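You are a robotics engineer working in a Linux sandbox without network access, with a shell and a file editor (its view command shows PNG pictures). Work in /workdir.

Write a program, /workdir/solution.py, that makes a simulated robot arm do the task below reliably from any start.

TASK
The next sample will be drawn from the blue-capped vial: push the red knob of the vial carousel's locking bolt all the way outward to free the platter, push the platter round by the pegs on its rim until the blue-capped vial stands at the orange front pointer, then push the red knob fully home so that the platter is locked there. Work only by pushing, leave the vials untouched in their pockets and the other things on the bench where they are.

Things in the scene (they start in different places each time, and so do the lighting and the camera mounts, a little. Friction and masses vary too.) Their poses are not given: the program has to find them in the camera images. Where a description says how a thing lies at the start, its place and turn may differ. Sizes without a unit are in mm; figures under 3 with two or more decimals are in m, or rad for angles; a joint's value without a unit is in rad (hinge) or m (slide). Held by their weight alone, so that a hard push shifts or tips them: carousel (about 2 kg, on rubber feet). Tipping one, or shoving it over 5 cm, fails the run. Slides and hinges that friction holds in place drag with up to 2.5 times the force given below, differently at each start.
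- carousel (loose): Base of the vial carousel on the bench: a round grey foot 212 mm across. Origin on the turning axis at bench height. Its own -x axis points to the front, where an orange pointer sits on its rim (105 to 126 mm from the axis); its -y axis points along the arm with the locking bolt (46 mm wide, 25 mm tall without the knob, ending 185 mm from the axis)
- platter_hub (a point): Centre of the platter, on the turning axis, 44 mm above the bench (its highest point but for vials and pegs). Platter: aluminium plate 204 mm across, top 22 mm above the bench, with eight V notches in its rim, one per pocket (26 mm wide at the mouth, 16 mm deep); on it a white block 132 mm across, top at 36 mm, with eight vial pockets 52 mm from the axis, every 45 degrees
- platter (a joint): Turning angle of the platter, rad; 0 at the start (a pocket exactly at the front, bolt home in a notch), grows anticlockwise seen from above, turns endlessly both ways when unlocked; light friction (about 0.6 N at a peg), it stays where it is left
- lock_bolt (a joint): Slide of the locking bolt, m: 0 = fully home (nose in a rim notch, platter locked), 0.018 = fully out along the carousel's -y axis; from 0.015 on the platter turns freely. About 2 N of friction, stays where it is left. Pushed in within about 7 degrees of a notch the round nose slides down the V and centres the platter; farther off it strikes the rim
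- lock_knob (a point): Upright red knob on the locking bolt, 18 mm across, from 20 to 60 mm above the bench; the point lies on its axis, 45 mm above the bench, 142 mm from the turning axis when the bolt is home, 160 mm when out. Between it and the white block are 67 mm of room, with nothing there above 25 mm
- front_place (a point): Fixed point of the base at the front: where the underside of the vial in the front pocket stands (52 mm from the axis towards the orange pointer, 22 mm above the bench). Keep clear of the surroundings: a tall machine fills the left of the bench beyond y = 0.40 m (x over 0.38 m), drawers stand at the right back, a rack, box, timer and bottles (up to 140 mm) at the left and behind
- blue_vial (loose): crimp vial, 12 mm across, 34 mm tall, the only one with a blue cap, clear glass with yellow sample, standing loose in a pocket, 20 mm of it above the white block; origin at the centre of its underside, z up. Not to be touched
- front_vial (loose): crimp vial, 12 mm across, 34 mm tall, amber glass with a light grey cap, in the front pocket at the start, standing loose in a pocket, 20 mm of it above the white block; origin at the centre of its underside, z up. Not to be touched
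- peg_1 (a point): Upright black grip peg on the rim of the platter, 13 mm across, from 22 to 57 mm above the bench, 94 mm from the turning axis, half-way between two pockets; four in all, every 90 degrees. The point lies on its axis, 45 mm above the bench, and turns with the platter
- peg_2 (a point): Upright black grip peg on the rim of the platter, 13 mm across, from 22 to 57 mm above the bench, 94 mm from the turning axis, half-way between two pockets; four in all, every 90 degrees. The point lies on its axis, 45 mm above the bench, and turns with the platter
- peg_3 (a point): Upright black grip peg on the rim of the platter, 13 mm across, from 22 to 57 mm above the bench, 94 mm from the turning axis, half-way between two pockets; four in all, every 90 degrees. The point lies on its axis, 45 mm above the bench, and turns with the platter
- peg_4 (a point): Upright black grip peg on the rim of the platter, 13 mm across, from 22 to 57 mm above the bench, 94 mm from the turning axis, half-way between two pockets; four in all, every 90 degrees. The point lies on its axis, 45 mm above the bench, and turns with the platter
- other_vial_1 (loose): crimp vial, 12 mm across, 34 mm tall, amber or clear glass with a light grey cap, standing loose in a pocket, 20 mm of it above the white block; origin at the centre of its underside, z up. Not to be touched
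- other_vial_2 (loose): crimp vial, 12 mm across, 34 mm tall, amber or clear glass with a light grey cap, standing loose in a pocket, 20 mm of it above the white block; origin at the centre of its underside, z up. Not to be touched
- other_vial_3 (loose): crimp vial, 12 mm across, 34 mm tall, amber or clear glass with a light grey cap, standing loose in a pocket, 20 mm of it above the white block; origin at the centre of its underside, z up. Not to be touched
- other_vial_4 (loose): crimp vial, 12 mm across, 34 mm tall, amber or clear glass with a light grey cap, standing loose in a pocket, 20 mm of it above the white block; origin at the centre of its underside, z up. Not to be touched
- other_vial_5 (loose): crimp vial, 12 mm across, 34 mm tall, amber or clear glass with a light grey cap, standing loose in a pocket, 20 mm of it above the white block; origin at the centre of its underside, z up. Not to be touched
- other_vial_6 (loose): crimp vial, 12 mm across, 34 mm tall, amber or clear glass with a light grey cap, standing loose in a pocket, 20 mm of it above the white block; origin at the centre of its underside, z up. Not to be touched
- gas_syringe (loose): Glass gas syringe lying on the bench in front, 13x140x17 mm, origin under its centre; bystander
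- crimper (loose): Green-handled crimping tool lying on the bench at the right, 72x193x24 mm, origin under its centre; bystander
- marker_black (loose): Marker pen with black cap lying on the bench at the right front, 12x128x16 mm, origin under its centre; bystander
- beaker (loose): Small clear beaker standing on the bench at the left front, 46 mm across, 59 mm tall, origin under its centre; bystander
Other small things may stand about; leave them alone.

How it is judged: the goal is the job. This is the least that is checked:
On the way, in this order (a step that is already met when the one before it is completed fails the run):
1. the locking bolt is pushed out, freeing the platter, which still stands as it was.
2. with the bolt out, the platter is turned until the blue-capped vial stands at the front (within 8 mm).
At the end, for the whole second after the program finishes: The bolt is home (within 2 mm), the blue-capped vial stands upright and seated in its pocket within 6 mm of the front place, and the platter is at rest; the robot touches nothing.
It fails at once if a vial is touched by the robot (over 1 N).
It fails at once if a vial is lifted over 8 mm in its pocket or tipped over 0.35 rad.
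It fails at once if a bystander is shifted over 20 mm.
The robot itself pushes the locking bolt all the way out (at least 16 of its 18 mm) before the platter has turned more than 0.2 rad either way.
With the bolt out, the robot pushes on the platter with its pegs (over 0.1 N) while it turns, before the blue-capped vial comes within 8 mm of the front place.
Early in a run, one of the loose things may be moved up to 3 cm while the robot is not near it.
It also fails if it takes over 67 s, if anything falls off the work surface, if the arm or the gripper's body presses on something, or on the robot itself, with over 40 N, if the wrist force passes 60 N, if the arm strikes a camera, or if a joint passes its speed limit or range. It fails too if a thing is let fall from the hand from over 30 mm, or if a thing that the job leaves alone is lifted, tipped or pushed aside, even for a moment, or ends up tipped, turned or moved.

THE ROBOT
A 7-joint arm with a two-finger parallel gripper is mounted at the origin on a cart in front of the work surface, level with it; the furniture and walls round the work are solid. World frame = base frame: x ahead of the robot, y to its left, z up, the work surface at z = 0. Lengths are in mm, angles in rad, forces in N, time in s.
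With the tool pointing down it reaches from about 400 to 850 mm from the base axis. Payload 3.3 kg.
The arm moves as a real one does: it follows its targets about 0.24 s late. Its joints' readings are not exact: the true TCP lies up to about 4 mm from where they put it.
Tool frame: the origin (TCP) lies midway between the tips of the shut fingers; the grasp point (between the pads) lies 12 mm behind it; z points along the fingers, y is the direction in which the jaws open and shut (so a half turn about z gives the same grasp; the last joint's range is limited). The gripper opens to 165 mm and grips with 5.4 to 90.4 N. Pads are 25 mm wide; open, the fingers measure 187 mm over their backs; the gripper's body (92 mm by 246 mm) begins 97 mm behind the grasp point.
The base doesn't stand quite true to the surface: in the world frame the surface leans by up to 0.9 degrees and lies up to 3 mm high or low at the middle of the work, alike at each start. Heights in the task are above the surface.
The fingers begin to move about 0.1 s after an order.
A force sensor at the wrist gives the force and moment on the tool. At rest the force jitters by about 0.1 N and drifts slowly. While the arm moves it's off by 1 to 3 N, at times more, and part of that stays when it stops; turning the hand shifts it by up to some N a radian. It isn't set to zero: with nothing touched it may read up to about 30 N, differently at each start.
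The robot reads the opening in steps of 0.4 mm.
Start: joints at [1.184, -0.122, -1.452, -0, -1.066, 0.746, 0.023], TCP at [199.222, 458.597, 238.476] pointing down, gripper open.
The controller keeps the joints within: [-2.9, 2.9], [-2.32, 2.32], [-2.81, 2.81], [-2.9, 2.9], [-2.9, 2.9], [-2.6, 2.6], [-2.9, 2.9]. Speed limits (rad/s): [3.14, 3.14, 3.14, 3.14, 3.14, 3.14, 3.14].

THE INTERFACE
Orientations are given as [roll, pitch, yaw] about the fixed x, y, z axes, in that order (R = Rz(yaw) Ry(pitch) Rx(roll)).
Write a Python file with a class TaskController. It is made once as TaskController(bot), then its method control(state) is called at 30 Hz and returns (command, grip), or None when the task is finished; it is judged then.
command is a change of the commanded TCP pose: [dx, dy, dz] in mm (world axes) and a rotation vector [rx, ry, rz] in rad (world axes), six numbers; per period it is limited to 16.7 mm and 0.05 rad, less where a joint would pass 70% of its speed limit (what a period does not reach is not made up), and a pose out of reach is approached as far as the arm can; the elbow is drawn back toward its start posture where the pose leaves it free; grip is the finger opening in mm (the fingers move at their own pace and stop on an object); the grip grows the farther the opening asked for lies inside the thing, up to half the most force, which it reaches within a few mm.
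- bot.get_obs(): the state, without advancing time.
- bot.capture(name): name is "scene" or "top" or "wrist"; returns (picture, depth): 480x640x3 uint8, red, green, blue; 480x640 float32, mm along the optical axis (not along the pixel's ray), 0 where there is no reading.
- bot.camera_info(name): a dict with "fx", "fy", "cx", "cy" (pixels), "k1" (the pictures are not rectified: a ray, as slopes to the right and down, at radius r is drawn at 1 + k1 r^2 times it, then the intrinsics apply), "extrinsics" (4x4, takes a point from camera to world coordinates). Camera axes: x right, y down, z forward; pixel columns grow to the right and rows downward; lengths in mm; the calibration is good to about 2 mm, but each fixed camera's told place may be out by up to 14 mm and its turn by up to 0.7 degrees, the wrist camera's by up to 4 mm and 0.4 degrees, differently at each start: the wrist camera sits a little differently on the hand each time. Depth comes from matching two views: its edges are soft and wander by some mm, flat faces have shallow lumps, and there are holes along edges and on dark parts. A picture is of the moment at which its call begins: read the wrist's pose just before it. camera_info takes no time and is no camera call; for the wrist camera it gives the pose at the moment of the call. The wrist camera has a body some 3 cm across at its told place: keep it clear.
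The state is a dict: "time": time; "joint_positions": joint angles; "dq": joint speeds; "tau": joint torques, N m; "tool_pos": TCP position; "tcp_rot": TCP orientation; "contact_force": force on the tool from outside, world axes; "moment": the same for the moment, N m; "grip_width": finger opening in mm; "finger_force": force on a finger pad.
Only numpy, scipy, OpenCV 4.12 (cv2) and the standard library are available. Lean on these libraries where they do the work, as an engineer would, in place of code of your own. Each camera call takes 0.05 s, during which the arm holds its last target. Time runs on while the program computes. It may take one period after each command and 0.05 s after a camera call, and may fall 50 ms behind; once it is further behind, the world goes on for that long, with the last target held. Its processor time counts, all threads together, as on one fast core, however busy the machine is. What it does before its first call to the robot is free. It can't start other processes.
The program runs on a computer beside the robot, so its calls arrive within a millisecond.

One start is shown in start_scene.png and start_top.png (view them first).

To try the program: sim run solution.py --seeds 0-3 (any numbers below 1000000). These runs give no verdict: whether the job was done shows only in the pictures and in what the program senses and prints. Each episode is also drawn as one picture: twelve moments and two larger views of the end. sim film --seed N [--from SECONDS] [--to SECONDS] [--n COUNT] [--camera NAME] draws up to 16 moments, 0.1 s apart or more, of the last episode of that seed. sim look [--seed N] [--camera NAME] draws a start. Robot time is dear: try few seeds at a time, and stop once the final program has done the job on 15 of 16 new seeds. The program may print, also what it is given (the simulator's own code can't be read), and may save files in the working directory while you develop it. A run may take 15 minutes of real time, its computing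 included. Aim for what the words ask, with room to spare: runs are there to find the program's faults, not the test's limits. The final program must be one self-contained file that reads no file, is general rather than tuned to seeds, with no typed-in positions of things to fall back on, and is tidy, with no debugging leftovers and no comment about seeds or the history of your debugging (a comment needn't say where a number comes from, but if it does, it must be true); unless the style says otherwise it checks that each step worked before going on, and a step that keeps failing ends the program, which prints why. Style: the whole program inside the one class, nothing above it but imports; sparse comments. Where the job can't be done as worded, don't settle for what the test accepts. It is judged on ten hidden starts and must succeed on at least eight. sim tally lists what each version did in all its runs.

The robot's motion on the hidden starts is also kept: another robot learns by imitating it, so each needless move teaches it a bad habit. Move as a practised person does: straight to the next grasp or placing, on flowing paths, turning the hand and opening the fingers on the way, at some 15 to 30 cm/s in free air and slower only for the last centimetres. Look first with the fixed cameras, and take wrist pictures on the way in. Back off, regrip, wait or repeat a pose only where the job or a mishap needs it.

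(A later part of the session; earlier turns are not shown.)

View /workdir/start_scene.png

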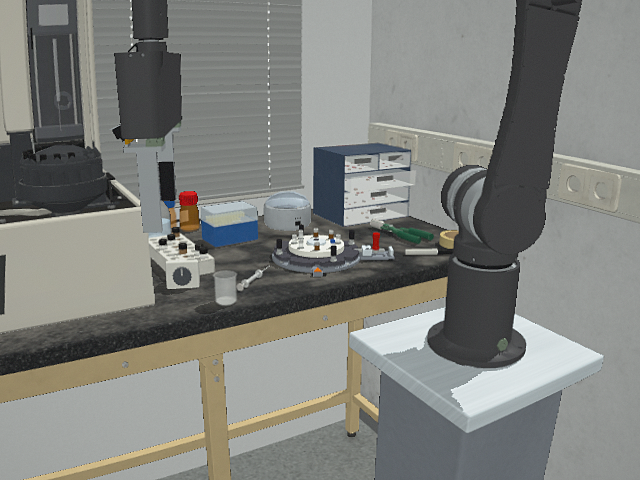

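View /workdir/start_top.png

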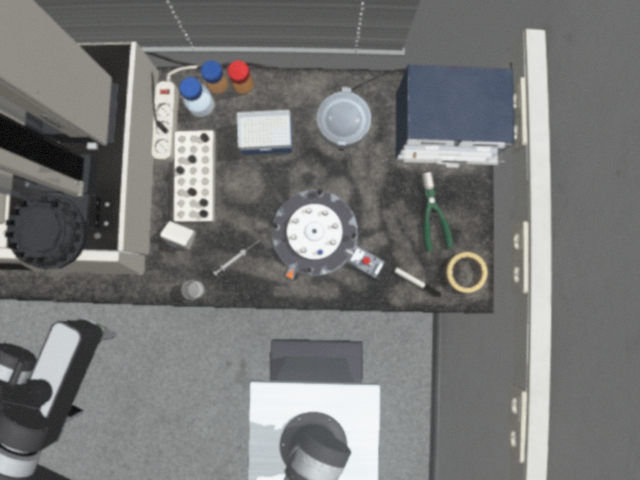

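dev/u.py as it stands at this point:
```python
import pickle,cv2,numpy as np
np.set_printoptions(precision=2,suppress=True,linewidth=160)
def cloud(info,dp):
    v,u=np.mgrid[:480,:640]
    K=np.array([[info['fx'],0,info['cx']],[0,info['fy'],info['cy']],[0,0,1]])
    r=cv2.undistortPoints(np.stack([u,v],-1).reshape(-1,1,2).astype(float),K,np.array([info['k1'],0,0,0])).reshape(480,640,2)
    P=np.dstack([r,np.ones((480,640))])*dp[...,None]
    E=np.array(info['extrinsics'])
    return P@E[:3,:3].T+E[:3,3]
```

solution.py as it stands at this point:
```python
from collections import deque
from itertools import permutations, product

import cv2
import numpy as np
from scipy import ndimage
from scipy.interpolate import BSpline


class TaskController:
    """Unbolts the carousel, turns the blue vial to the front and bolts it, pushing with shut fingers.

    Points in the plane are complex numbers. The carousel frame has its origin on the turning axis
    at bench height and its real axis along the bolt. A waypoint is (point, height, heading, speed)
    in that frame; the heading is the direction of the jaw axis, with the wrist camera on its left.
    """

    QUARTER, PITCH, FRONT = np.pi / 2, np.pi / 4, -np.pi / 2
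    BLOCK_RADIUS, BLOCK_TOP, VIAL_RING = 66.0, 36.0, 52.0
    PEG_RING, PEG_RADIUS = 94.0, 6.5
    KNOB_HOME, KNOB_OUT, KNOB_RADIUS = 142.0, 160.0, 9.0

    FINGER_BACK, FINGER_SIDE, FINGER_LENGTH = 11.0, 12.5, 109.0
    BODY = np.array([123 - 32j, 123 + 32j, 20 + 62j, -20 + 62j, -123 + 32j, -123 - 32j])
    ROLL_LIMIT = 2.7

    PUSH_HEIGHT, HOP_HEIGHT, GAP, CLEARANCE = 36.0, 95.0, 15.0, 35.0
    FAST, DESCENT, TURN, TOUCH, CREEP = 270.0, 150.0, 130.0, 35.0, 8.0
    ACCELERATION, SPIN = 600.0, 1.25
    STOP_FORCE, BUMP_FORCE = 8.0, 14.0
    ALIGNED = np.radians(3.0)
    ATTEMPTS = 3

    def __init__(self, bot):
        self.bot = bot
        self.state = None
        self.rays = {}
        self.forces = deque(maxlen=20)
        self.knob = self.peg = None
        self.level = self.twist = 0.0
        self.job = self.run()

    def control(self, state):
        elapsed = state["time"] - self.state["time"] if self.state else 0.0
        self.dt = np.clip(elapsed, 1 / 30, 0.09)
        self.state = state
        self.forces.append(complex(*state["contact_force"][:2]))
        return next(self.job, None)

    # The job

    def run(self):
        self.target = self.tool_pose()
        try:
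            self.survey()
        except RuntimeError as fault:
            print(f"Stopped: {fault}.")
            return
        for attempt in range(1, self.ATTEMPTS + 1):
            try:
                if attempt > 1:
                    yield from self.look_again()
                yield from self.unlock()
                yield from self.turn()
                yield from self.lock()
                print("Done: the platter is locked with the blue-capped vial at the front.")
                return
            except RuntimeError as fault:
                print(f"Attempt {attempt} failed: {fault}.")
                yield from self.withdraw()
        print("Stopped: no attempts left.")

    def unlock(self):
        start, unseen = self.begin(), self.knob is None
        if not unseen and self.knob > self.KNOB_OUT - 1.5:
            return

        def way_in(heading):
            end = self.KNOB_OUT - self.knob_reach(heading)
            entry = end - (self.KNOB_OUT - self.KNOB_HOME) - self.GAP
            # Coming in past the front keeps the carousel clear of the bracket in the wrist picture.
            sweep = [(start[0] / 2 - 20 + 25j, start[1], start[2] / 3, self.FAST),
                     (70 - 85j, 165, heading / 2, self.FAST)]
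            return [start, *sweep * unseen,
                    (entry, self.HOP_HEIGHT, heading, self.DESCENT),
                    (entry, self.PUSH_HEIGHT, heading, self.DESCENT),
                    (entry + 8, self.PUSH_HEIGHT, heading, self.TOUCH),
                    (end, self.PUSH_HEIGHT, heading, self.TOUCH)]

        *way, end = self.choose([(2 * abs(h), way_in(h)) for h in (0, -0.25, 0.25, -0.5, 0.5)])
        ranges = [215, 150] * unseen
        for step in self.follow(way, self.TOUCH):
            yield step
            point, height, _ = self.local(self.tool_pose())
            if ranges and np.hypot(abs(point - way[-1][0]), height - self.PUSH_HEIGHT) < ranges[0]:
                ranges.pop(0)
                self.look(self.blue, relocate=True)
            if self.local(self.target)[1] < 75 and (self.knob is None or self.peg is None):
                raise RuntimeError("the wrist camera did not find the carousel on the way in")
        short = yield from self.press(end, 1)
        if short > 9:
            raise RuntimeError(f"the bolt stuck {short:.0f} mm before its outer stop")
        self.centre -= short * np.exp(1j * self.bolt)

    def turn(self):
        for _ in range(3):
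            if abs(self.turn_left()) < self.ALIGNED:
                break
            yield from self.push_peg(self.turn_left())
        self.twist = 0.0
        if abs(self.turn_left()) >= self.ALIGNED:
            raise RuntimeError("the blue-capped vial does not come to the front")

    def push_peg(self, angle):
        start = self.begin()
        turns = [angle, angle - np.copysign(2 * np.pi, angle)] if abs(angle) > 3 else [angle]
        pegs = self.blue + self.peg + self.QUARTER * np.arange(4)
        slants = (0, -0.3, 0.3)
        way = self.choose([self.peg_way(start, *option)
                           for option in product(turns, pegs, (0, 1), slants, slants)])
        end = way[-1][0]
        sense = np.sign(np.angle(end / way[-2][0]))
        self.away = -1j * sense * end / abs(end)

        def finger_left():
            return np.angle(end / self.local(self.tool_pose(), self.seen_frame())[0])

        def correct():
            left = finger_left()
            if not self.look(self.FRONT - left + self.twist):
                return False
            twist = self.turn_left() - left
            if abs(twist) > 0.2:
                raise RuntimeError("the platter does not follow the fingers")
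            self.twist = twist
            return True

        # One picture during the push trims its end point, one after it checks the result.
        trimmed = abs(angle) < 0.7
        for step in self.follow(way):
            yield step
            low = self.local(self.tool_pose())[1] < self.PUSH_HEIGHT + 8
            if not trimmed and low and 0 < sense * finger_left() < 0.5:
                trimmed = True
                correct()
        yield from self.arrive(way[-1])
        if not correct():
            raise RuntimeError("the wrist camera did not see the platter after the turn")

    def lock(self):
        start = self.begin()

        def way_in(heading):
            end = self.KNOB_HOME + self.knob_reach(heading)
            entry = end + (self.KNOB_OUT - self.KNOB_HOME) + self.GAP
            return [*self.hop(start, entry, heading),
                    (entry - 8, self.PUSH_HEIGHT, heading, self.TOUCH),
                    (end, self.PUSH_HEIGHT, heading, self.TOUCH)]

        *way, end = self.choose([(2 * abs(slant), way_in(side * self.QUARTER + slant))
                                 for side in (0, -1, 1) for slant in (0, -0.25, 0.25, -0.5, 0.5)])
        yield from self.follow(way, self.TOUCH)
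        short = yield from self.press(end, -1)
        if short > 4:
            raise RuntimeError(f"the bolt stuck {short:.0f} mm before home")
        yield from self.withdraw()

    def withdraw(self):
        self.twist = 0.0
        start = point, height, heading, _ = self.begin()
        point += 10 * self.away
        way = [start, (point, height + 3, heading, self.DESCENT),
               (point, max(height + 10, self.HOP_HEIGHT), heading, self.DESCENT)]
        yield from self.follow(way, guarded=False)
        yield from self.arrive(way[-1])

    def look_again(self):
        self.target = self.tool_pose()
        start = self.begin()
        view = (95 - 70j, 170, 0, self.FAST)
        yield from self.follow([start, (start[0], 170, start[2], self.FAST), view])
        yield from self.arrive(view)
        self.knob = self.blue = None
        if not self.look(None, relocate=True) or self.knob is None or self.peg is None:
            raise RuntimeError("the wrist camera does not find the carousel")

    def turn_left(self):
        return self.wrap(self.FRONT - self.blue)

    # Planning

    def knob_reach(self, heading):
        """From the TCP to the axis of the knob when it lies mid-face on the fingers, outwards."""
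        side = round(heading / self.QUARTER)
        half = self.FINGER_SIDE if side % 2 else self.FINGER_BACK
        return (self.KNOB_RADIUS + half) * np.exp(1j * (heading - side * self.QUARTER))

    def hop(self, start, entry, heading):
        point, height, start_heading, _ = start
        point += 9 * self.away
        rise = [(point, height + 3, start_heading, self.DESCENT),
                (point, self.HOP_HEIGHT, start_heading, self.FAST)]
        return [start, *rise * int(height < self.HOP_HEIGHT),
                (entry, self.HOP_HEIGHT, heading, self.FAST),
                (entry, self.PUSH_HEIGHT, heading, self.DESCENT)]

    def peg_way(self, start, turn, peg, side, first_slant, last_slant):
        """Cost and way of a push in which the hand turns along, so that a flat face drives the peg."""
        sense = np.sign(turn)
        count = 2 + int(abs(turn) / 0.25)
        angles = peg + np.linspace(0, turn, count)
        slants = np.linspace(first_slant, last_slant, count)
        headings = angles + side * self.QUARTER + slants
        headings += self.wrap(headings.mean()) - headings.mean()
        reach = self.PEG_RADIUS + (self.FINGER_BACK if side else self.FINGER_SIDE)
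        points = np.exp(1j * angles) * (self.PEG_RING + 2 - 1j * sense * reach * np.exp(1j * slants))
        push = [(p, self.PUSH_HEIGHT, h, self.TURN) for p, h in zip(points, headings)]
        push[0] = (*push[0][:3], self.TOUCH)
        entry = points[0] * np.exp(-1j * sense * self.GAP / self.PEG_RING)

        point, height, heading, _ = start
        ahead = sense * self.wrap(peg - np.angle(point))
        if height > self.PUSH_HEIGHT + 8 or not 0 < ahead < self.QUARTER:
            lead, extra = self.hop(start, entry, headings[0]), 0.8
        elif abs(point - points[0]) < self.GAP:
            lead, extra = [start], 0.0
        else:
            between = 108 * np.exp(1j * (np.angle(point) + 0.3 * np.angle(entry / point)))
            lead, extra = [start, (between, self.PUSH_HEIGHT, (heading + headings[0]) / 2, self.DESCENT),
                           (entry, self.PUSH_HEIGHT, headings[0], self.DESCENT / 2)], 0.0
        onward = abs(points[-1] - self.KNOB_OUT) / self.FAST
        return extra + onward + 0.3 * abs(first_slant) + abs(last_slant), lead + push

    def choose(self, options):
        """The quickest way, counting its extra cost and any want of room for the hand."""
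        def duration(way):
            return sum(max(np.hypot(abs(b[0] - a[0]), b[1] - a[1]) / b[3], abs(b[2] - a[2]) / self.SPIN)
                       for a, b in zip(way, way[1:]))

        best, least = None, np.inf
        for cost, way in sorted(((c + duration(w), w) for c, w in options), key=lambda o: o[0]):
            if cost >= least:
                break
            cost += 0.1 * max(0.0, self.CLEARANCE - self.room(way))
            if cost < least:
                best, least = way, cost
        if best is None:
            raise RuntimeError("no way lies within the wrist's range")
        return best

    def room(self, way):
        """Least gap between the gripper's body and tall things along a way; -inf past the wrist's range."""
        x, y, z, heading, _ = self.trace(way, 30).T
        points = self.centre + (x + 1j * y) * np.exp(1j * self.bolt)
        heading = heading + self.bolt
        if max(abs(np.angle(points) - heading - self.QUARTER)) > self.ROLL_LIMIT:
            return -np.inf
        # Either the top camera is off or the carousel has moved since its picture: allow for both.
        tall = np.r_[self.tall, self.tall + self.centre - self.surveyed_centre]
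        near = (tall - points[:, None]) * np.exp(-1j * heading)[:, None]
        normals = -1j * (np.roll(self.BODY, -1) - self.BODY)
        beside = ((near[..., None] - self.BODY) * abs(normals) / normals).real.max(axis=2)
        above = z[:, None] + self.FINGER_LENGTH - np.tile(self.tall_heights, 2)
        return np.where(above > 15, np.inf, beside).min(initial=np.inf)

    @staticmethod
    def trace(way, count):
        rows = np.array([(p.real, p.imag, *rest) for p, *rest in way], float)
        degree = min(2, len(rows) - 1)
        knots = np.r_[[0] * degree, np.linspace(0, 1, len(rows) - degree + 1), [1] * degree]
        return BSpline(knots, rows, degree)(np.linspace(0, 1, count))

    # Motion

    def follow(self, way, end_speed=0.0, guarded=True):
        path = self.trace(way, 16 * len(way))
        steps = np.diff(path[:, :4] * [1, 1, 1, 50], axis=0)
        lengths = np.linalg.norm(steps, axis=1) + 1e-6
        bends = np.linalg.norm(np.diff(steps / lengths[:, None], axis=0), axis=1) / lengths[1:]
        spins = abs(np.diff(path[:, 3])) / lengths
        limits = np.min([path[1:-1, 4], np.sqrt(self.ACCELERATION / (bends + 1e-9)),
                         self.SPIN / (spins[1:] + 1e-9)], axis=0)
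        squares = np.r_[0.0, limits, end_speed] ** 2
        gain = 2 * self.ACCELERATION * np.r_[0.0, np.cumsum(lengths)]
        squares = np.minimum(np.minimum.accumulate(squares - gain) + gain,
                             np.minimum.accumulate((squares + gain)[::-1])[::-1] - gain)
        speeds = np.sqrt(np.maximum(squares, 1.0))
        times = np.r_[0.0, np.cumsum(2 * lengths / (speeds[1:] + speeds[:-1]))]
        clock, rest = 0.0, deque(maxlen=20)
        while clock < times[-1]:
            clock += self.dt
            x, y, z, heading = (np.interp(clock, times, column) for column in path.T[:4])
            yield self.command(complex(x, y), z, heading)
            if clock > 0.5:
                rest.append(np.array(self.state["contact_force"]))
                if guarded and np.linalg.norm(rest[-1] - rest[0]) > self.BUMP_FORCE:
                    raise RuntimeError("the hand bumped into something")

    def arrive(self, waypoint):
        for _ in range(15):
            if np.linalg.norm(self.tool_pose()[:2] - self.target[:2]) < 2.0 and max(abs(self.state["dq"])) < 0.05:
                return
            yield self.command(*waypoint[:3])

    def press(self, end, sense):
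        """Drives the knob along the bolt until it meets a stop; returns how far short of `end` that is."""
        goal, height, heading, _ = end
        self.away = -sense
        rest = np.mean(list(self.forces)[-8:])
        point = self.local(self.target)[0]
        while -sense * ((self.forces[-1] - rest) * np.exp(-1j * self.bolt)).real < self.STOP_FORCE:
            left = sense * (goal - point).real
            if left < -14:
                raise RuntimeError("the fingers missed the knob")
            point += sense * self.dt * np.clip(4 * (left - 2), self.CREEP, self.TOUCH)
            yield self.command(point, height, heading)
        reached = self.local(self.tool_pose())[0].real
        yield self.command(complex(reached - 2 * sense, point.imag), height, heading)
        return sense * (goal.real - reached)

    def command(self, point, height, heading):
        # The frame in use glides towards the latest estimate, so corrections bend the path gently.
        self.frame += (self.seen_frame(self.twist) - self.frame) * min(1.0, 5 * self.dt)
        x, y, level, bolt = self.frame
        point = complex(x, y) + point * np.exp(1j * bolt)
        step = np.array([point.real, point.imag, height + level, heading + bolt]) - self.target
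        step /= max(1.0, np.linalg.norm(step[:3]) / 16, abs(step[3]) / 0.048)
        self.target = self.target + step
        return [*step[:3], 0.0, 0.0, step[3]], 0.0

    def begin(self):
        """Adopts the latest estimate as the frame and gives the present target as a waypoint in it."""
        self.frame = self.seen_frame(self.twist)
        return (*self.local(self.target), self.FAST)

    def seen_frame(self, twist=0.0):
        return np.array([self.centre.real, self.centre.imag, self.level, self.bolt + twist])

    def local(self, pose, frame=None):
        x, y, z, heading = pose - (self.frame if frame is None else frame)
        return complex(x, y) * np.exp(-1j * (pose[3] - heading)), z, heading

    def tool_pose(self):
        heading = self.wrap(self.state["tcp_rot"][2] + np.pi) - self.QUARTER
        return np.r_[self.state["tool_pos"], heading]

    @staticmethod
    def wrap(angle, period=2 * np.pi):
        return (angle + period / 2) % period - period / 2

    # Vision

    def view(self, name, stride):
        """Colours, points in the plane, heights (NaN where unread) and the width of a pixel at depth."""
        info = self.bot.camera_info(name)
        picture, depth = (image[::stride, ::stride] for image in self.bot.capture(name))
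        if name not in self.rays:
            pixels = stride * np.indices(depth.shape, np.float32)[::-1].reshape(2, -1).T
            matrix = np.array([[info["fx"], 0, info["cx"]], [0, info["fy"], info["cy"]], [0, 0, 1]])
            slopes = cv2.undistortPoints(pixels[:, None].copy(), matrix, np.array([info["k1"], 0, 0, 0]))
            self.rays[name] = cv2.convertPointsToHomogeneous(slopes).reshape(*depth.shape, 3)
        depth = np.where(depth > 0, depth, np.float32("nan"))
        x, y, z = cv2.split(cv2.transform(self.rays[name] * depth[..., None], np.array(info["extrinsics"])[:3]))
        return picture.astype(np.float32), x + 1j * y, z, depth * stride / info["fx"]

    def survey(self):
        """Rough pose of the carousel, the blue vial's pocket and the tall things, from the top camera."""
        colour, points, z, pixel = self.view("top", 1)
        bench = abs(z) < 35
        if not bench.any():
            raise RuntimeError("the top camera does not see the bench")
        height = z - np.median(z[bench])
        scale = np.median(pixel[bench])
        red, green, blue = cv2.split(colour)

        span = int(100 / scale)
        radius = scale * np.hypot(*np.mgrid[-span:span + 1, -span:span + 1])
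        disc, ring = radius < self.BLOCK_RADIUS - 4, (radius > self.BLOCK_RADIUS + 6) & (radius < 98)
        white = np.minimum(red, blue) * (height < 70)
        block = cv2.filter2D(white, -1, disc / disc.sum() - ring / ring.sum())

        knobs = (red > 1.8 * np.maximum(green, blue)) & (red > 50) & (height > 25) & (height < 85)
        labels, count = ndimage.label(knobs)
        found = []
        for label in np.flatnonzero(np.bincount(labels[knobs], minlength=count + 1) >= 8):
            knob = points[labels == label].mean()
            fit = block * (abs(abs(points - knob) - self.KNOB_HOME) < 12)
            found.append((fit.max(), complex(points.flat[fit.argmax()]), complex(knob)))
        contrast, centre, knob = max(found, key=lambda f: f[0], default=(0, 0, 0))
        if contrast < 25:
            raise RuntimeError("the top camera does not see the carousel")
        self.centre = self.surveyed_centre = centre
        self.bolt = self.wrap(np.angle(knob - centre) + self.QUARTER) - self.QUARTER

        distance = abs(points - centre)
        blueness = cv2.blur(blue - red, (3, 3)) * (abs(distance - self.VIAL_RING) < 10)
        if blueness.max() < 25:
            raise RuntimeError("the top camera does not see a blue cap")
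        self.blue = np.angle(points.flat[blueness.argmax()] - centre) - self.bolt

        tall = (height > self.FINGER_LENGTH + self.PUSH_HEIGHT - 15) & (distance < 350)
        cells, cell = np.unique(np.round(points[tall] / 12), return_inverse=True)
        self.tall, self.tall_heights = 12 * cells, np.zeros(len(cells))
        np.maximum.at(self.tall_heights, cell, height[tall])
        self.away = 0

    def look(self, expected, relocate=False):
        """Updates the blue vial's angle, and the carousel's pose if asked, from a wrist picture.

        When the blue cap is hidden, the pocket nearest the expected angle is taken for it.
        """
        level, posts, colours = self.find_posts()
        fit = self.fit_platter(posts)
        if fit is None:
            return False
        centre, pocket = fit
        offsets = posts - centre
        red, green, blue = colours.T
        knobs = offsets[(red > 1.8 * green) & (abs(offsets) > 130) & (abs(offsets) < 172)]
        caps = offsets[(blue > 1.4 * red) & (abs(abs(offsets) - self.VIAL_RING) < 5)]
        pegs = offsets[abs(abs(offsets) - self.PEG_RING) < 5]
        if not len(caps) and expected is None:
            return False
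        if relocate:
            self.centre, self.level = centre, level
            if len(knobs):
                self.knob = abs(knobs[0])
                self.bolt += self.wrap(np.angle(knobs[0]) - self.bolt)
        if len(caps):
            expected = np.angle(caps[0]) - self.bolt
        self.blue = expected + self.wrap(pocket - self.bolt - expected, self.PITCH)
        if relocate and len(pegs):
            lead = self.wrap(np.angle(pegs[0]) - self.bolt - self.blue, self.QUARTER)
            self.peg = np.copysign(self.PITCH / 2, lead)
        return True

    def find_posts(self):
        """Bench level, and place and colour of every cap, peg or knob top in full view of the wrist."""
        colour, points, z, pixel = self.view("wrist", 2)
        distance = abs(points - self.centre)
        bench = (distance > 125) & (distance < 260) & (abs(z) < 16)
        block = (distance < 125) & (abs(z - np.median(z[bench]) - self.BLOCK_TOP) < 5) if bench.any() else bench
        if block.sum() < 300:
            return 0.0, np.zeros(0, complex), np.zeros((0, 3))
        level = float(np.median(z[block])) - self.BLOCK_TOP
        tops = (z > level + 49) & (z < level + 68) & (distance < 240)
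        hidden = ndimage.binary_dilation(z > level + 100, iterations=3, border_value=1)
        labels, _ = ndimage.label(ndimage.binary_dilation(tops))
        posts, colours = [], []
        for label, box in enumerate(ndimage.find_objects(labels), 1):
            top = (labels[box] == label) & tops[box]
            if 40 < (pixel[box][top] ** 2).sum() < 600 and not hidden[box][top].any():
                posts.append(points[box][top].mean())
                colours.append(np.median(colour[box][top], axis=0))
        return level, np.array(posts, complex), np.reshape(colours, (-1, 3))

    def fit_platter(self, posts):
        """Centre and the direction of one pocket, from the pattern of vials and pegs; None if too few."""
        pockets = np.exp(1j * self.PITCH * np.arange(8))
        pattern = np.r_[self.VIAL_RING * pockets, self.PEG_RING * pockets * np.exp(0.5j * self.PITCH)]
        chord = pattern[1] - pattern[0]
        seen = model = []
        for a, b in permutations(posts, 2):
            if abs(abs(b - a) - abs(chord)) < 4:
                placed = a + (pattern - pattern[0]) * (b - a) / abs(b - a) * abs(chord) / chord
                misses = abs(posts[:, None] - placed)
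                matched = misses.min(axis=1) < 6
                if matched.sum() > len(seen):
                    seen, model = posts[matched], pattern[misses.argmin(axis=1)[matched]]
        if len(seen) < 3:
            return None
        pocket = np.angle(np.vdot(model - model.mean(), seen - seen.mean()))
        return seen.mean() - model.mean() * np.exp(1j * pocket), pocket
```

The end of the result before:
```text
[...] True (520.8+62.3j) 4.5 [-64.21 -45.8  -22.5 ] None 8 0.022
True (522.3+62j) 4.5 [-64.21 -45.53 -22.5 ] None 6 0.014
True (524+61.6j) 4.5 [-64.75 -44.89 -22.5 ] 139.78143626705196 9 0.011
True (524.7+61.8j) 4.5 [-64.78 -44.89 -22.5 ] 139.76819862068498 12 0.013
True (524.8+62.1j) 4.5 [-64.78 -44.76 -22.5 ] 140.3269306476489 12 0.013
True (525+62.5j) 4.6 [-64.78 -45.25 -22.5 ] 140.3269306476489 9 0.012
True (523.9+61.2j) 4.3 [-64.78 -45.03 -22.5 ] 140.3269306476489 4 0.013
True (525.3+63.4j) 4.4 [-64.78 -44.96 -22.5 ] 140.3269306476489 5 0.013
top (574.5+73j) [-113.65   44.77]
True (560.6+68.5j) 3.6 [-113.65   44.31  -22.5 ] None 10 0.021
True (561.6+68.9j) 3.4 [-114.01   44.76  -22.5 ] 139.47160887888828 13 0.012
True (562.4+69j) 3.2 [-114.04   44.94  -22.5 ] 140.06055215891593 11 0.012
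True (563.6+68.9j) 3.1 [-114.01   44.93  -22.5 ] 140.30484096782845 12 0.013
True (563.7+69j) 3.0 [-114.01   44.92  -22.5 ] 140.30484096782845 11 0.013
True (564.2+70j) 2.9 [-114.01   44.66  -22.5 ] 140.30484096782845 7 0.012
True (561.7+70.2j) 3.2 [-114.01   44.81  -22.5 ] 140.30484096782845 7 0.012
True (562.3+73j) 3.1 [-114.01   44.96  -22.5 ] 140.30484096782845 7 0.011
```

```bash
cd /workdir; python3 - <<'E'
s=open('solution.py').read()
s=s.replace("""        if not unseen and self.knob > self.KNOB_OUT - 1.5:
            return

""","\n")
open('solution.py','w').write(s)
E
cat > dev/plan.py <<'E'
import sys,time; sys.path.insert(0,'/workdir')
from u import *
from solution import TaskController as T
gx,gy=np.mgrid[710:880:12,-200:-420:-12]; TALL=(gx+1j*gy).ravel()
class M(T):
    def __init__(s,c,th,k):
        T.__init__(s,None); s.centre=s.surveyed_centre=c; s.bolt=np.radians(th-90); s.blue=T.FRONT+k*T.PITCH; s.k=k
        s.tall=TALL[abs(TALL-c)<350]; s.tall_heights=np.full(len(s.tall),200.); s.away=0
        s.target=np.array([198,458,236,1.16-np.pi/2]); s.dt=1/30; s.rec=[]; s.rooms=[]; s.ct=0
        s.state={'contact_force':np.zeros(3),'dq':np.zeros(7)}
    def tool_pose(s): return s.target.copy()
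    def choose(s,o):
        t=time.time(); w=T.choose(s,o); s.ct=max(s.ct,time.time()-t); s.rooms.append(s.room(w)); s.last=w; return w
    def look(s,e,relocate=False):
        if relocate: s.knob=142; s.peg=s.wrap(np.radians(22.5)-s.blue,np.pi/2)
        else: s.blue=e
        return True
    def press(s,end,sense):
        s.away=-sense; s.ph+='p'; yield s.command(*end[:3]); return 0
    def command(s,p,z,h):
        x,y,l,b=s.frame; q=complex(x,y)+p*np.exp(1j*b); s.target=np.array([q.real,q.imag,z,h+b]); s.rec.append((s.ph,p,z,h)); return 0
def gap(p,h,c,r):
    q=(c-p)*np.exp(-1j*h); return np.hypot(max(abs(q.real)-11,0),max(abs(q.imag)-12.5,0))-r
rng=np.random.default_rng(0)
for c,th in [(550+20j,0),(577+60j,27),(588-69j,10),(505-63j,6),(524+37j,-28),(545-18j,19),(600+40j,28)]:
  for k in (1,2,3,4,-1,-2,-3):
    m=M(c,th,k); out=[]
    for ph in ('unlock','turn','lock'):
        m.ph=ph; n=len(m.rec); list(getattr(m,ph)()); out.append('%s %.1fs h%4.0f..%4.0f'%(ph,(len(m.rec)-n)/30,np.degrees(m.last[-1 if ph!='turn' else 2][2]),np.degrees(m.last[-1][2])))
    g={}
    for j,(ph,p,z,h) in enumerate(m.rec):
        if ph[-1]=='p': continue
        def put(n,d,top): g[n]=min(g.get(n,999),np.hypot(max(d,0),max(z-top,0)))
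        put('vial',gap(p,h,0,58),56)
        if ph=='unlock': put('knob0',gap(p,h,142,9),60)
        elif z>45: put('knob1',gap(p,h,160,9),60)
        off=0 if ph!='lock' else -k*np.pi/4
        if ph=='unlock' or z>45:
            for n in range(4): put('peg'+ph[0],gap(p,h,94*np.exp(1j*(np.radians(22.5)+n*np.pi/2+off)),6.5),57)
    print(c,th,'k%2d'%k,' | '.join(out),np.round(m.rooms),{a:round(float(b)) for a,b in g.items()},'%.3f'%m.ct)
E
python3 dev/plan.py
```

```text
(550+20j) 0 k 1 unlock 3.5s h   0..   0 | turn 2.1s h  22.. -22 | lock 2.6s h   0..   0 [111. 111.  98.] {'vial': 22, 'knob0': 7, 'pegu': 19, 'knob1': 14, 'pegl': 7} 0.004
(550+20j) 0 k 2 unlock 3.5s h   0..   0 | turn 2.8s h  23.. -67 | lock 2.8s h   0..   0 [111. 111.  98.] {'vial': 22, 'knob0': 7, 'pegu': 19, 'knob1': 14, 'pegl': 7} 0.005
(550+20j) 0 k 3 unlock 3.5s h   0..   0 | turn 3.5s h  23..-112 | lock 2.9s h -90.. -90 [111. 111.  37.] {'vial': 22, 'knob0': 7, 'pegu': 19, 'knob1': 14, 'pegl': 7} 0.006
(550+20j) 0 k 4 unlock 3.5s h   0..   0 | turn 4.0s h  22..-140 | lock 2.8s h -90.. -90 [111. 111.  33.] {'vial': 21, 'knob0': 7, 'pegu': 19, 'knob1': 14, 'pegl': 6} 0.014
(550+20j) 0 k-1 unlock 3.5s h   0..   0 | turn 1.7s h  22..  68 | lock 2.6s h   0..   0 [111.  41.  31.] {'vial': 26, 'knob0': 7, 'pegu': 19, 'knob1': 14, 'pegl': 7} 0.010
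(550+20j) 0 k-2 unlock 3.5s h   0..   0 | turn 2.3s h  22.. 112 | lock 3.2s h   0..   0 [111.  40.  35.] {'vial': 26, 'knob0': 7, 'pegu': 19, 'knob1': 14, 'pegl': 7} 0.007
(550+20j) 0 k-3 unlock 3.5s h   0..   0 | turn 3.0s h  22.. 157 | lock 2.8s h  90..  90 [111.  41.  30.] {'vial': 26, 'knob0': 7, 'pegu': 19, 'knob1': 14, 'pegl': 7} 0.007
(577+60j) 27 k 1 unlock 3.6s h   0..   0 | turn 2.1s h  22.. -22 | lock 2.7s h -90.. -90 [29. 29. 34.] {'vial': 22, 'knob0': 7, 'pegu': 19, 'knob1': 14, 'pegl': 7} 0.014
(577+60j) 27 k 2 unlock 3.6s h   0..   0 | turn 2.8s h  23.. -67 | lock 2.8s h -90.. -90 [29. 29. 34.] {'vial': 22, 'knob0': 7, 'pegu': 19, 'knob1': 14, 'pegl': 7} 0.017
(577+60j) 27 k 3 unlock 3.6s h   0..   0 | turn 3.5s h  23..-112 | lock 2.9s h -90.. -90 [29. 29. 34.] {'vial': 22, 'knob0': 7, 'pegu': 19, 'knob1': 14, 'pegl': 7} 0.014
(577+60j) 27 k 4 unlock 3.6s h   0..   0 | turn 4.1s h  22..-158 | lock 2.8s h -90.. -90 [29. 29. 34.] {'vial': 22, 'knob0': 7, 'pegu': 19, 'knob1': 14, 'pegl': 7} 0.022
(577+60j) 27 k-1 unlock 3.6s h   0..   0 | turn 1.7s h  22..  68 | lock 2.4s h  90..  90 [29. 29. 64.] {'vial': 26, 'knob0': 7, 'pegu': 19, 'knob1': 14, 'pegl': 7} 0.005
(577+60j) 27 k-2 unlock 3.6s h   0..   0 | turn 2.3s h  22.. 112 | lock 2.6s h  90..  90 [29. 29. 64.] {'vial': 26, 'knob0': 7, 'pegu': 19, 'knob1': 14, 'pegl': 7} 0.007
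(577+60j) 27 k-3 unlock 3.6s h   0..   0 | turn 2.9s h  22.. 140 | lock 2.8s h  90..  90 [29. 29. 64.] {'vial': 22, 'knob0': 7, 'pegu': 19, 'knob1': 14, 'pegl': 6} 0.004
(588-69j) 10 k 1 unlock 3.9s h   0..   0 | turn 2.1s h  22.. -22 | lock 2.6s h -14.. -14 [33. 33. 30.] {'vial': 22, 'knob0': 7, 'pegu': 19, 'knob1': 13, 'pegl': 7} 0.023
(588-69j) 10 k 2 unlock 3.9s h   0..   0 | turn 2.8s h  23.. -67 | lock 2.8s h -14.. -14 [33. 33. 30.] {'vial': 22, 'knob0': 7, 'pegu': 19, 'knob1': 13, 'pegl': 7} 0.022
(588-69j) 10 k 3 unlock 3.9s h   0..   0 | turn 3.5s h  23..-112 | lock 3.1s h -14.. -14 [33. 33. 30.] {'vial': 22, 'knob0': 7, 'pegu': 19, 'knob1': 13, 'pegl': 7} 0.024
(588-69j) 10 k 4 unlock 3.9s h   0..   0 | turn 4.1s h  22..-158 | lock 3.8s h   0..   0 [33. 33. 15.] {'vial': 22, 'knob0': 7, 'pegu': 19, 'knob1': 14, 'pegl': 7} 0.038
(588-69j) 10 k-1 unlock 3.9s h   0..   0 | turn 2.7s h   0..  68 | lock 2.6s h   0..   0 [33. 33. 17.] {'vial': 24, 'knob0': 7, 'pegu': 19, 'knob1': 7, 'pegt': 14, 'pegl': 7} 0.033
(588-69j) 10 k-2 unlock 3.9s h   0..   0 | turn 3.6s h   0..  22 | lock 2.6s h -14.. -14 [33. 33. 30.] {'vial': 25, 'knob0': 7, 'pegu': 19, 'knob1': 7, 'pegt': 13, 'pegl': 7} 0.092
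(588-69j) 10 k-3 unlock 3.9s h   0..   0 | turn 4.3s h   0..  67 | lock 2.6s h   0..   0 [33. 33. 17.] {'vial': 25, 'knob0': 7, 'pegu': 19, 'knob1': 7, 'pegt': 13, 'pegl': 7} 0.033
(505-63j) 6 k 1 unlock 3.7s h   0..   0 | turn 2.1s h  22.. -22 | lock 2.6s h   0..   0 [126. 126. 120.] {'vial': 22, 'knob0': 7, 'pegu': 19, 'knob1': 14, 'pegl': 7} 0.004
(505-63j) 6 k 2 unlock 3.7s h   0..   0 | turn 2.8s h  23.. -67 | lock 2.8s h   0..   0 [126. 126. 120.] {'vial': 22, 'knob0': 7, 'pegu': 19, 'knob1': 14, 'pegl': 7} 0.005
(505-63j) 6 k 3 unlock 3.7s h   0..   0 | turn 3.5s h  23..-112 | lock 2.9s h -90.. -90 [126. 126.  55.] {'vial': 22, 'knob0': 7, 'pegu': 19, 'knob1': 14, 'pegl': 7} 0.005
(505-63j) 6 k 4 unlock 3.7s h   0..   0 | turn 4.1s h  22..-158 | lock 2.8s h -90.. -90 [126. 113.  47.] {'vial': 22, 'knob0': 7, 'pegu': 19, 'knob1': 14, 'pegl': 7} 0.015
(505-63j) 6 k-1 unlock 3.7s h   0..   0 | turn 1.6s h  23..  50 | lock 2.4s h  90..  90 [126.  25.  27.] {'vial': 23, 'knob0': 7, 'pegu': 19, 'knob1': 14, 'pegl': 6} 0.021
(505-63j) 6 k-2 unlock 3.7s h   0..   0 | turn 2.3s h  22..  95 | lock 2.6s h  76..  76 [126.  25.  34.] {'vial': 23, 'knob0': 7, 'pegu': 19, 'knob1': 13, 'pegl': 6} 0.020
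(505-63j) 6 k-3 unlock 3.7s h   0..   0 | turn 2.9s h   5.. 140 | lock 2.8s h  90..  90 [126.  27.  44.] {'vial': 22, 'knob0': 7, 'pegu': 19, 'knob1': 14, 'pegl': 6} 0.012
(524+37j) -28 k 1 unlock 3.2s h   0..   0 | turn 2.1s h  22.. -22 | lock 2.6s h   0..   0 [213. 213. 213.] {'vial': 22, 'knob0': 7, 'pegu': 19, 'knob1': 14, 'pegl': 7} 0.004
(524+37j) -28 k 2 unlock 3.2s h   0..   0 | turn 2.8s h  23.. -67 | lock 2.8s h   0..   0 [213. 213. 213.] {'vial': 22, 'knob0': 7, 'pegu': 19, 'knob1': 14, 'pegl': 7} 0.004
(524+37j) -28 k 3 unlock 3.2s h   0..   0 | turn 3.5s h  23..-112 | lock 2.9s h -90.. -90 [213. 190. 148.] {'vial': 22, 'knob0': 7, 'pegu': 19, 'knob1': 14, 'pegl': 7} 0.006
(524+37j) -28 k 4 unlock 3.2s h   0..   0 | turn 3.6s h  23.. 185 | lock 3.1s h  90..  90 [213.  72. 120.] {'vial': 22, 'knob0': 7, 'pegu': 19, 'knob1': 14, 'pegl': 6} 0.010
(524+37j) -28 k-1 unlock 3.2s h   0..   0 | turn 1.7s h  22..  68 | lock 2.4s h  90..  90 [213.  75.  82.] {'vial': 26, 'knob0': 7, 'pegu': 19, 'knob1': 14, 'pegl': 7} 0.003
(524+37j) -28 k-2 unlock 3.2s h   0..   0 | turn 2.3s h  22.. 112 | lock 2.6s h  90..  90 [213.  65.  77.] {'vial': 26, 'knob0': 7, 'pegu': 19, 'knob1': 14, 'pegl': 7} 0.005
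(524+37j) -28 k-3 unlock 3.2s h   0..   0 | turn 3.0s h  22.. 157 | lock 2.8s h  90..  90 [213.  68. 119.] {'vial': 26, 'knob0': 7, 'pegu': 19, 'knob1': 14, 'pegl': 7} 0.006
(545-18j) 19 k 1 unlock 3.7s h   0..   0 | turn 2.1s h  22.. -22 | lock 2.6s h   0..   0 [48. 48. 31.] {'vial': 22, 'knob0': 7, 'pegu': 19, 'knob1': 14, 'pegl': 7} 0.005
(545-18j) 19 k 2 unlock 3.7s h   0..   0 | turn 2.8s h  23.. -67 | lock 2.8s h   0..   0 [48. 48. 31.] {'vial': 22, 'knob0': 7, 'pegu': 19, 'knob1': 14, 'pegl': 7} 0.006
(545-18j) 19 k 3 unlock 3.7s h   0..   0 | turn 3.5s h  23..-112 | lock 3.1s h -14.. -14 [48. 48. 43.] {'vial': 22, 'knob0': 7, 'pegu': 19, 'knob1': 13, 'pegl': 7} 0.010
(545-18j) 19 k 4 unlock 3.7s h   0..   0 | turn 4.1s h  22..-158 | lock 3.6s h -14.. -14 [48. 48. 43.] {'vial': 22, 'knob0': 7, 'pegu': 19, 'knob1': 14, 'pegl': 7} 0.014
(545-18j) 19 k-1 unlock 3.7s h   0..   0 | turn 1.6s h   5..  50 | lock 2.5s h 104.. 104 [48. 25. 20.] {'vial': 22, 'knob0': 7, 'pegu': 19, 'knob1': 13, 'pegl': 6} 0.023
(545-18j) 19 k-2 unlock 3.7s h   0..   0 | turn 3.3s h   0.. 112 | lock 2.2s h 104.. 104 [48. 48. 20.] {'vial': 24, 'knob0': 7, 'pegu': 19, 'knob1': 7, 'pegt': 14, 'pegl': 7} 0.019
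(545-18j) 19 k-3 unlock 3.7s h   0..   0 | turn 2.9s h   5.. 140 | lock 2.8s h 104.. 104 [48. 26. 20.] {'vial': 22, 'knob0': 7, 'pegu': 19, 'knob1': 13, 'pegl': 6} 0.015
(600+40j) 28 k 1 unlock 3.7s h  29..  29 | turn 2.1s h  22.. -22 | lock 3.2s h  90..  90 [11. 11. 35.] {'vial': 23, 'knob0': 6, 'pegu': 32, 'knob1': 14, 'pegl': 7} 0.074
(600+40j) 28 k 2 unlock 3.7s h  29..  29 | turn 2.8s h  23.. -67 | lock 3.8s h  90..  90 [11. 11. 35.] {'vial': 23, 'knob0': 6, 'pegu': 32, 'knob1': 14, 'pegl': 7} 0.072
(600+40j) 28 k 3 unlock 3.7s h  29..  29 | turn 3.4s h  23..-112 | lock 4.4s h  90..  90 [11. 11. 35.] {'vial': 23, 'knob0': 6, 'pegu': 32, 'knob1': 14, 'pegl': 7} 0.047
(600+40j) 28 k 4 unlock 3.7s h  29..  29 | turn 4.1s h  22..-158 | lock 2.8s h -90.. -90 [11. 11.  5.] {'vial': 23, 'knob0': 6, 'pegu': 32, 'knob1': 14, 'pegl': 7} 0.082
(600+40j) 28 k-1 unlock 3.7s h  29..  29 | turn 1.7s h  22..  68 | lock 2.4s h  90..  90 [11. 11. 35.] {'vial': 26, 'knob0': 6, 'pegu': 32, 'knob1': 14, 'pegl': 7} 0.032
(600+40j) 28 k-2 unlock 3.7s h  29..  29 | turn 2.3s h  22.. 112 | lock 2.6s h  90..  90 [11. 11. 35.] {'vial': 26, 'knob0': 6, 'pegu': 32, 'knob1': 14, 'pegl': 7} 0.039
(600+40j) 28 k-3 unlock 3.7s h  29..  29 | turn 4.4s h  29..  67 | lock 2.3s h  90..  90 [11. 11. 35.] {'vial': 25, 'knob0': 6, 'pegu': 32, 'knob1': 6, 'pegt': 14, 'pegl': 7} 0.053
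```

```bash
cd /workdir; python3 - <<'E'
s=open('solution.py').read()
def rep(a,b):
    global s
    assert s.count(a)==1,a
    s=s.replace(a,b)
rep("PUSH_HEIGHT, HOP_HEIGHT, GAP, CLEARANCE = 36.0, 95.0, 15.0, 35.0","PUSH_HEIGHT, HOP_HEIGHT, HIGH_HOP = 36.0, 95.0, 150.0\n    GAP, CLEARANCE = 15.0, 38.0")
rep('''        def way_in(heading):
            end = self.KNOB_HOME''','''        def way_in(heading, top):
            end = self.KNOB_HOME''')
rep("*self.hop(start, entry, heading),\n","*self.hop(start, entry, heading, top),\n")
rep('''way_in(side * self.QUARTER + slant))
                                 for side in (0, -1, 1) for slant in (0, -0.25, 0.25, -0.5, 0.5)])
''','''way_in(side * self.QUARTER + slant, top))
                                 for side, slant, top in product((0, -1, 1), self.KNOB_SLANTS,
                                                                 (self.HOP_HEIGHT, self.HIGH_HOP))])
''')
rep("for h in (0, -0.25, 0.25, -0.5, 0.5)])","for h in self.KNOB_SLANTS])")
rep("    ROLL_LIMIT = 2.7\n","    ROLL_LIMIT = 2.7\n    KNOB_SLANTS, PEG_SLANTS = (0, -0.25, 0.25, -0.5, 0.5), (0, -0.3, 0.3)\n")
rep('''        slants = (0, -0.3, 0.3)
''','')
rep("(0, 1), slants, slants)","(0, 1), self.PEG_SLANTS, self.PEG_SLANTS)")
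rep("def hop(self, start, entry, heading):","def hop(self, start, entry, heading, top):")
rep("(point, self.HOP_HEIGHT, start_heading, self.FAST)]","(point, top, start_heading, self.FAST)]")
rep("(entry, self.HOP_HEIGHT, heading, self.FAST),","(entry, top, heading, self.FAST),")
rep("self.hop(start, entry, headings[0]), 0.8","self.hop(start, entry, headings[0], self.HOP_HEIGHT), 0.8")
rep('''            return sum(max(np.hypot(abs(b[0] - a[0]), b[1] - a[1]) / b[3], abs(b[2] - a[2]) / self.SPIN)
                       for a, b in zip(way, way[1:]))
''','''            return sum(np.hypot(abs(b[0] - a[0]), b[1] - a[1]) / b[3] + 0.4 * abs(b[2] - a[2])
                       for a, b in zip(way, way[1:]))
''')
rep('''            cost += 0.1 * max(0.0, self.CLEARANCE - self.room(way))
''','''            want = np.maximum(0.0, self.CLEARANCE - self.room(way))
            cost += 0.1 * want.max() + 0.2 * want.mean()
''')
rep('"""Least gap between the gripper\'s body and tall things along a way; -inf past the wrist\'s range."""','"""Gaps between the gripper\'s body and tall things along a way; -inf past the wrist\'s range."""')
rep(".min(initial=np.inf)",".min(axis=1, initial=np.inf)")
rep('''self.BUMP_FORCE:
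''','''self.BUMP_FORCE:
                    yield self.command(*self.local(self.tool_pose()))
''')
open('solution.py','w').write(s)
E
sed -i 's/s.rooms.append(s.room(w))/s.rooms.append(s.room(w).min())/' dev/plan.py; python3 dev/plan.py | cut -c1-130,165- | sed -n '1,21p;36,49p'
cat > dev/mk.py <<'E'
import sys
src=open('/workdir/solution.py').read().replace('class TaskController','class Base')
src+='''

import pickle
class Rec:
    def __init__(s,b): s.b=b; s.pics=[]
    def camera_info(s,n): return s.b.camera_info(n)
    def capture(s,n):
        st=s.b.get_obs(); i=s.b.camera_info(n); r=s.b.capture(n); s.pics.append((n,st,i,*r)); return r
class TaskController(Base):
    def __init__(s,bot):
        s.log=[]; s.ph=''; Base.__init__(s,Rec(bot)); s.job=s.full()
    def control(s,st):
        r=Base.control(s,st); s.log.append((st,s.target.copy(),s.ph,getattr(s,'frame',None) is not None and s.frame.copy()))
        if r is None:
            name='%d_%d'%(s.surveyed_centre.real,s.surveyed_centre.imag); print('log',name)
            pickle.dump((s.log,s.bot.pics),open('/workdir/dev/r_%s.pkl'%name,'wb'))
        return r
    def look(s,e,relocate=False):
        ok=Base.look(s,e,relocate)
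        print('%.2f look'%s.state['time'],ok,'n',s.n,np.round(s.centre,1),'lvl %.1f bolt %.1f blue %.1f twist %.1f'%(s.level,*np.degrees([s.bolt,s.blue,s.twist])),s.knob and round(s.knob,1)); return ok
    def fit_platter(s,p):
        s.n=len(p); return Base.fit_platter(s,p)
    def survey(s):
        Base.survey(s); print('top',np.round(s.centre),np.degrees([s.bolt,s.blue]).round())
        HOOK1
    def choose(s,o):
        w=Base.choose(s,o); print('  plan n',len(w),'room %.0f'%s.room(w).min(),'end h %.0f'%np.degrees(w[-1][2])); return w
    def press(s,end,sense):
        s.ph='press%d'%sense; r=yield from Base.press(s,end,sense); s.ph='after%d'%sense; print('%.2f press short %.1f'%(s.state['time'],r)); return r
    def full(s):
        yield from s.run()
        print('finished %.2f'%s.state['time']); s.ph='inspect'
        yield from s.look_again()
    HOOK2
'''
h1=sys.argv[1] if len(sys.argv)>1 else 'pass'
h2=sys.argv[2] if len(sys.argv)>2 else ''
open('/workdir/dev/run.py','w').write(src.replace('HOOK1',h1).replace('HOOK2',h2))
E
python3 dev/mk.py; sim run dev/run.py --seeds 1-2
```

```text
(550+20j) 0 k 1 unlock 3.5s h   0..   0 | turn 2.1s h   5.. -22 | lock 2.6s h   0..   0 [111. 111.  98.] {'vial': 25, 'knob0': 7, } 0.004
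(550+20j) 0 k 2 unlock 3.5s h   0..   0 | turn 2.8s h   5.. -67 | lock 2.8s h -90.. -90 [111. 111.  37.] {'vial': 25, 'knob0': 7, } 0.005
(550+20j) 0 k 3 unlock 3.5s h   0..   0 | turn 3.5s h   5..-112 | lock 2.9s h -90.. -90 [111. 111.  37.] {'vial': 25, 'knob0': 7, } 0.005
(550+20j) 0 k 4 unlock 3.5s h   0..   0 | turn 4.0s h   5..-140 | lock 2.8s h-104..-104 [111. 111.  42.] {'vial': 21, 'knob0': 7, } 0.014
(550+20j) 0 k-1 unlock 3.5s h   0..   0 | turn 1.7s h  22..  68 | lock 2.7s h  90..  90 [111.  41.  37.] {'vial': 26, 'knob0': 7, } 0.009
(550+20j) 0 k-2 unlock 3.5s h   0..   0 | turn 2.3s h  22.. 112 | lock 2.9s h  90..  90 [111.  40.  37.] {'vial': 26, 'knob0': 7, } 0.009
(550+20j) 0 k-3 unlock 3.5s h   0..   0 | turn 3.0s h  22.. 157 | lock 2.9s h  76..  76 [111.  41.  38.] {'vial': 26, 'knob0': 7, } 0.007
(577+60j) 27 k 1 unlock 3.6s h   0..   0 | turn 2.1s h   5.. -22 | lock 3.2s h  90..  90 [29. 29. 56.] {'vial': 25, 'knob0': 7, 'p0.024
(577+60j) 27 k 2 unlock 3.6s h   0..   0 | turn 2.8s h   5.. -67 | lock 2.8s h -90.. -90 [29. 29. 34.] {'vial': 25, 'knob0': 7, 'p0.021
(577+60j) 27 k 3 unlock 3.6s h   0..   0 | turn 3.5s h   5..-112 | lock 2.9s h -90.. -90 [29. 29. 34.] {'vial': 25, 'knob0': 7, 'p0.018
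(577+60j) 27 k 4 unlock 3.6s h   0..   0 | turn 4.1s h   5..-157 | lock 2.8s h -90.. -90 [29. 29. 34.] {'vial': 25, 'knob0': 7, 'p0.024
(577+60j) 27 k-1 unlock 3.6s h   0..   0 | turn 1.7s h  22..  68 | lock 2.4s h  90..  90 [29. 29. 64.] {'vial': 26, 'knob0': 7, 'p0.011
(577+60j) 27 k-2 unlock 3.6s h   0..   0 | turn 2.3s h  22.. 112 | lock 2.6s h  90..  90 [29. 29. 64.] {'vial': 26, 'knob0': 7, 'p0.012
(577+60j) 27 k-3 unlock 3.6s h   0..   0 | turn 2.9s h  22.. 140 | lock 2.8s h  90..  90 [29. 29. 64.] {'vial': 22, 'knob0': 7, 'p0.009
(588-69j) 10 k 1 unlock 3.9s h   0..   0 | turn 2.1s h   5.. -22 | lock 2.6s h -14.. -14 [33. 33. 30.] {'vial': 25, 'knob0': 7, 'p0.106
(588-69j) 10 k 2 unlock 3.9s h   0..   0 | turn 2.8s h   5.. -67 | lock 2.8s h -14.. -14 [33. 33. 30.] {'vial': 25, 'knob0': 7, 'p0.108
(588-69j) 10 k 3 unlock 3.9s h   0..   0 | turn 3.5s h   5..-112 | lock 3.1s h -14.. -14 [33. 33. 30.] {'vial': 25, 'knob0': 7, 'p0.113
(588-69j) 10 k 4 unlock 3.9s h   0..   0 | turn 4.1s h   5..-157 | lock 3.9s h -14.. -14 [33. 33. 30.] {'vial': 25, 'knob0': 7, 'p0.117
(588-69j) 10 k-1 unlock 3.9s h   0..   0 | turn 2.7s h   0..  68 | lock 3.0s h -14.. -14 [33. 33. 30.] {'vial': 24, 'knob0': 7, 'p'pegl': 6} 0.127
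(588-69j) 10 k-2 unlock 3.9s h   0..   0 | turn 3.6s h   0..  22 | lock 2.6s h -14.. -14 [33. 33. 30.] {'vial': 25, 'knob0': 7, 'p'pegl': 7} 0.093
(588-69j) 10 k-3 unlock 3.9s h   0..   0 | turn 4.3s h   0..  67 | lock 3.0s h -14.. -14 [33. 33. 30.] {'vial': 25, 'knob0': 7, 'p'pegl': 6} 0.073
(545-18j) 19 k 1 unlock 3.7s h   0..   0 | turn 2.1s h   5.. -22 | lock 2.6s h -14.. -14 [48. 48. 43.] {'vial': 25, 'knob0': 7, 'p0.004
(545-18j) 19 k 2 unlock 3.7s h   0..   0 | turn 2.8s h   5.. -67 | lock 2.8s h -14.. -14 [48. 48. 43.] {'vial': 25, 'knob0': 7, 'p0.006
(545-18j) 19 k 3 unlock 3.7s h   0..   0 | turn 3.5s h   5..-112 | lock 3.1s h -14.. -14 [48. 48. 43.] {'vial': 25, 'knob0': 7, 'p0.008
(545-18j) 19 k 4 unlock 3.7s h   0..   0 | turn 4.1s h   5..-157 | lock 3.6s h -14.. -14 [48. 48. 43.] {'vial': 25, 'knob0': 7, 'p0.008
(545-18j) 19 k-1 unlock 3.7s h   0..   0 | turn 2.7s h   0..  68 | lock 2.7s h -14.. -14 [48. 48. 36.] {'vial': 24, 'knob0': 7, 'p'pegl': 7} 0.012
(545-18j) 19 k-2 unlock 3.7s h   0..   0 | turn 3.3s h   0.. 112 | lock 3.6s h -14.. -14 [48. 48. 43.] {'vial': 24, 'knob0': 7, 'p'pegl': 6} 0.015
(545-18j) 19 k-3 unlock 3.7s h   0..   0 | turn 4.3s h   0..  67 | lock 2.7s h -14.. -14 [48. 48. 36.] {'vial': 25, 'knob0': 7, 'p'pegl': 7} 0.011
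(600+40j) 28 k 1 unlock 3.7s h  29..  29 | turn 2.1s h  22.. -22 | lock 3.2s h  90..  90 [11. 11. 35.] {'vial': 23, 'knob0': 6, 'p0.042
(600+40j) 28 k 2 unlock 3.7s h  29..  29 | turn 2.8s h  23.. -67 | lock 3.8s h  90..  90 [11. 11. 35.] {'vial': 23, 'knob0': 6, 'p0.038
(600+40j) 28 k 3 unlock 3.7s h  29..  29 | turn 3.4s h  23..-112 | lock 4.4s h  90..  90 [11. 11. 35.] {'vial': 23, 'knob0': 6, 'p0.032
(600+40j) 28 k 4 unlock 3.7s h  29..  29 | turn 4.1s h  22..-158 | lock 5.3s h  90..  90 [11. 11. 35.] {'vial': 23, 'knob0': 6, 'p0.060
(600+40j) 28 k-1 unlock 3.7s h  29..  29 | turn 1.7s h  40..  68 | lock 2.4s h  90..  90 [11. 11. 35.] {'vial': 27, 'knob0': 6, 'p0.025
(600+40j) 28 k-2 unlock 3.7s h  29..  29 | turn 2.4s h  40.. 112 | lock 2.6s h  90..  90 [11. 11. 35.] {'vial': 27, 'knob0': 6, 'p0.027
(600+40j) 28 k-3 unlock 3.7s h  29..  29 | turn 4.3s h  29..  67 | lock 2.4s h  90..  90 [11. 11. 35.] {'vial': 26, 'knob0': 6, 'p'pegl': 7} 0.032
seed 1: ran (36.84 s, 0.11 s of it while the program computed)
  peaks (forces smoothed over 0.04 s; joint_speed as a share of its limit): {'wrist_N': 9.39, 'joint_speed': 0.45}
  printed:
    top (516+76j) [-64. -46.]
      plan n 7 room 35 end h 0
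    2.33 look True n 8 (523+61.9j) lvl 4.6 bolt -64.8 blue -44.9 twist 0.0 140.1
    2.67 look True n 10 (524.4+62j) lvl 4.5 bolt -64.9 blue -44.8 twist 0.0 140.5
    5.42 press short -2.0
      plan n 8 room 29 end h -23
    7.26 look True n 4 (525.2+60.2j) lvl 4.5 bolt -64.9 blue -62.8 twist 0.0 140.5
    8.01 look True n 5 (525.2+60.2j) lvl 4.5 bolt -64.9 blue -89.6 twist 0.0 140.5
      plan n 7 room 41 end h 90
    Attempt 1 failed: the fingers missed the knob.
    16.59 look True n 11 (520.4+69.8j) lvl 4.6 bolt -65.0 blue -90.3 twist 0.0 140.6
      plan n 5 room 33 end h 0
    19.57 press short -1.1
      plan n 7 room 34 end h -14
    Attempt 2 failed: the fingers missed the knob.
    26.31 look True n 11 (517+76.3j) lvl 4.6 bolt -65.0 blue -90.3 twist 0.0 140.8
      plan n 5 room 35 end h 0
    29.12 press short -1.4
      plan n 7 room 36 end h -14
    32.96 press short -1.4
    Done: the platter is locked with the blue-capped vial at the front.
    finished 34.12
    35.49 look True n 11 (516.9+76.6j) lvl 4.6 bolt -64.8 blue -90.4 twist 0.0 140.5
    log 515_76
seed 2: ran (34.01 s, 0.21 s of it while the program computed)
  peaks (forces smoothed over 0.04 s; joint_speed as a share of its limit): {'wrist_N': 8.97, 'joint_speed': 0.39}
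  printed:
    top (574+73j) [-114.   45.]
      plan n 7 room 173 end h 0
    2.39 look True n 12 (562+68.9j) lvl 3.3 bolt -114.2 blue 45.0 twist 0.0 140.4
    2.67 look True n 12 (563.3+69.2j) lvl 3.1 bolt -114.2 blue 45.0 twist 0.0 140.2
    Attempt 1 failed: the fingers missed the knob.
    8.56 look True n 12 (558.6+55.7j) lvl 2.9 bolt -114.3 blue 45.2 twist 0.0 158.1
      plan n 5 room 175 end h 0
    11.44 press short 2.4
      plan n 14 room 112 end h -113
    14.64 look True n 6 (559.6+57.9j) lvl 2.9 bolt -114.3 blue -62.3 twist 0.0 158.1
    15.39 look True n 5 (559.6+57.9j) lvl 2.9 bolt -114.3 blue -88.7 twist 0.6 158.1
      plan n 7 room 108 end h -90
    Attempt 2 failed: the fingers missed the knob.
    23.61 look True n 12 (562.9+66.2j) lvl 3.0 bolt -114.3 blue 271.2 twist 0.0 140.7
      plan n 5 room 175 end h 0
    25.93 press short 2.8
      plan n 7 room 175 end h 0
    Attempt 3 failed: the fingers missed the knob.
    Stopped: no attempts left.
    finished 31.12
    32.66 look True n 12 (567.3+76.1j) lvl 3.0 bolt -114.0 blue 271.1 twist 0.0 141.1
    log 574_73
seed 1 drawn, picture: /workdir/pics/film_8_1.png
seed 2 drawn, picture: /workdir/pics/film_8_2.png
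2 run
```

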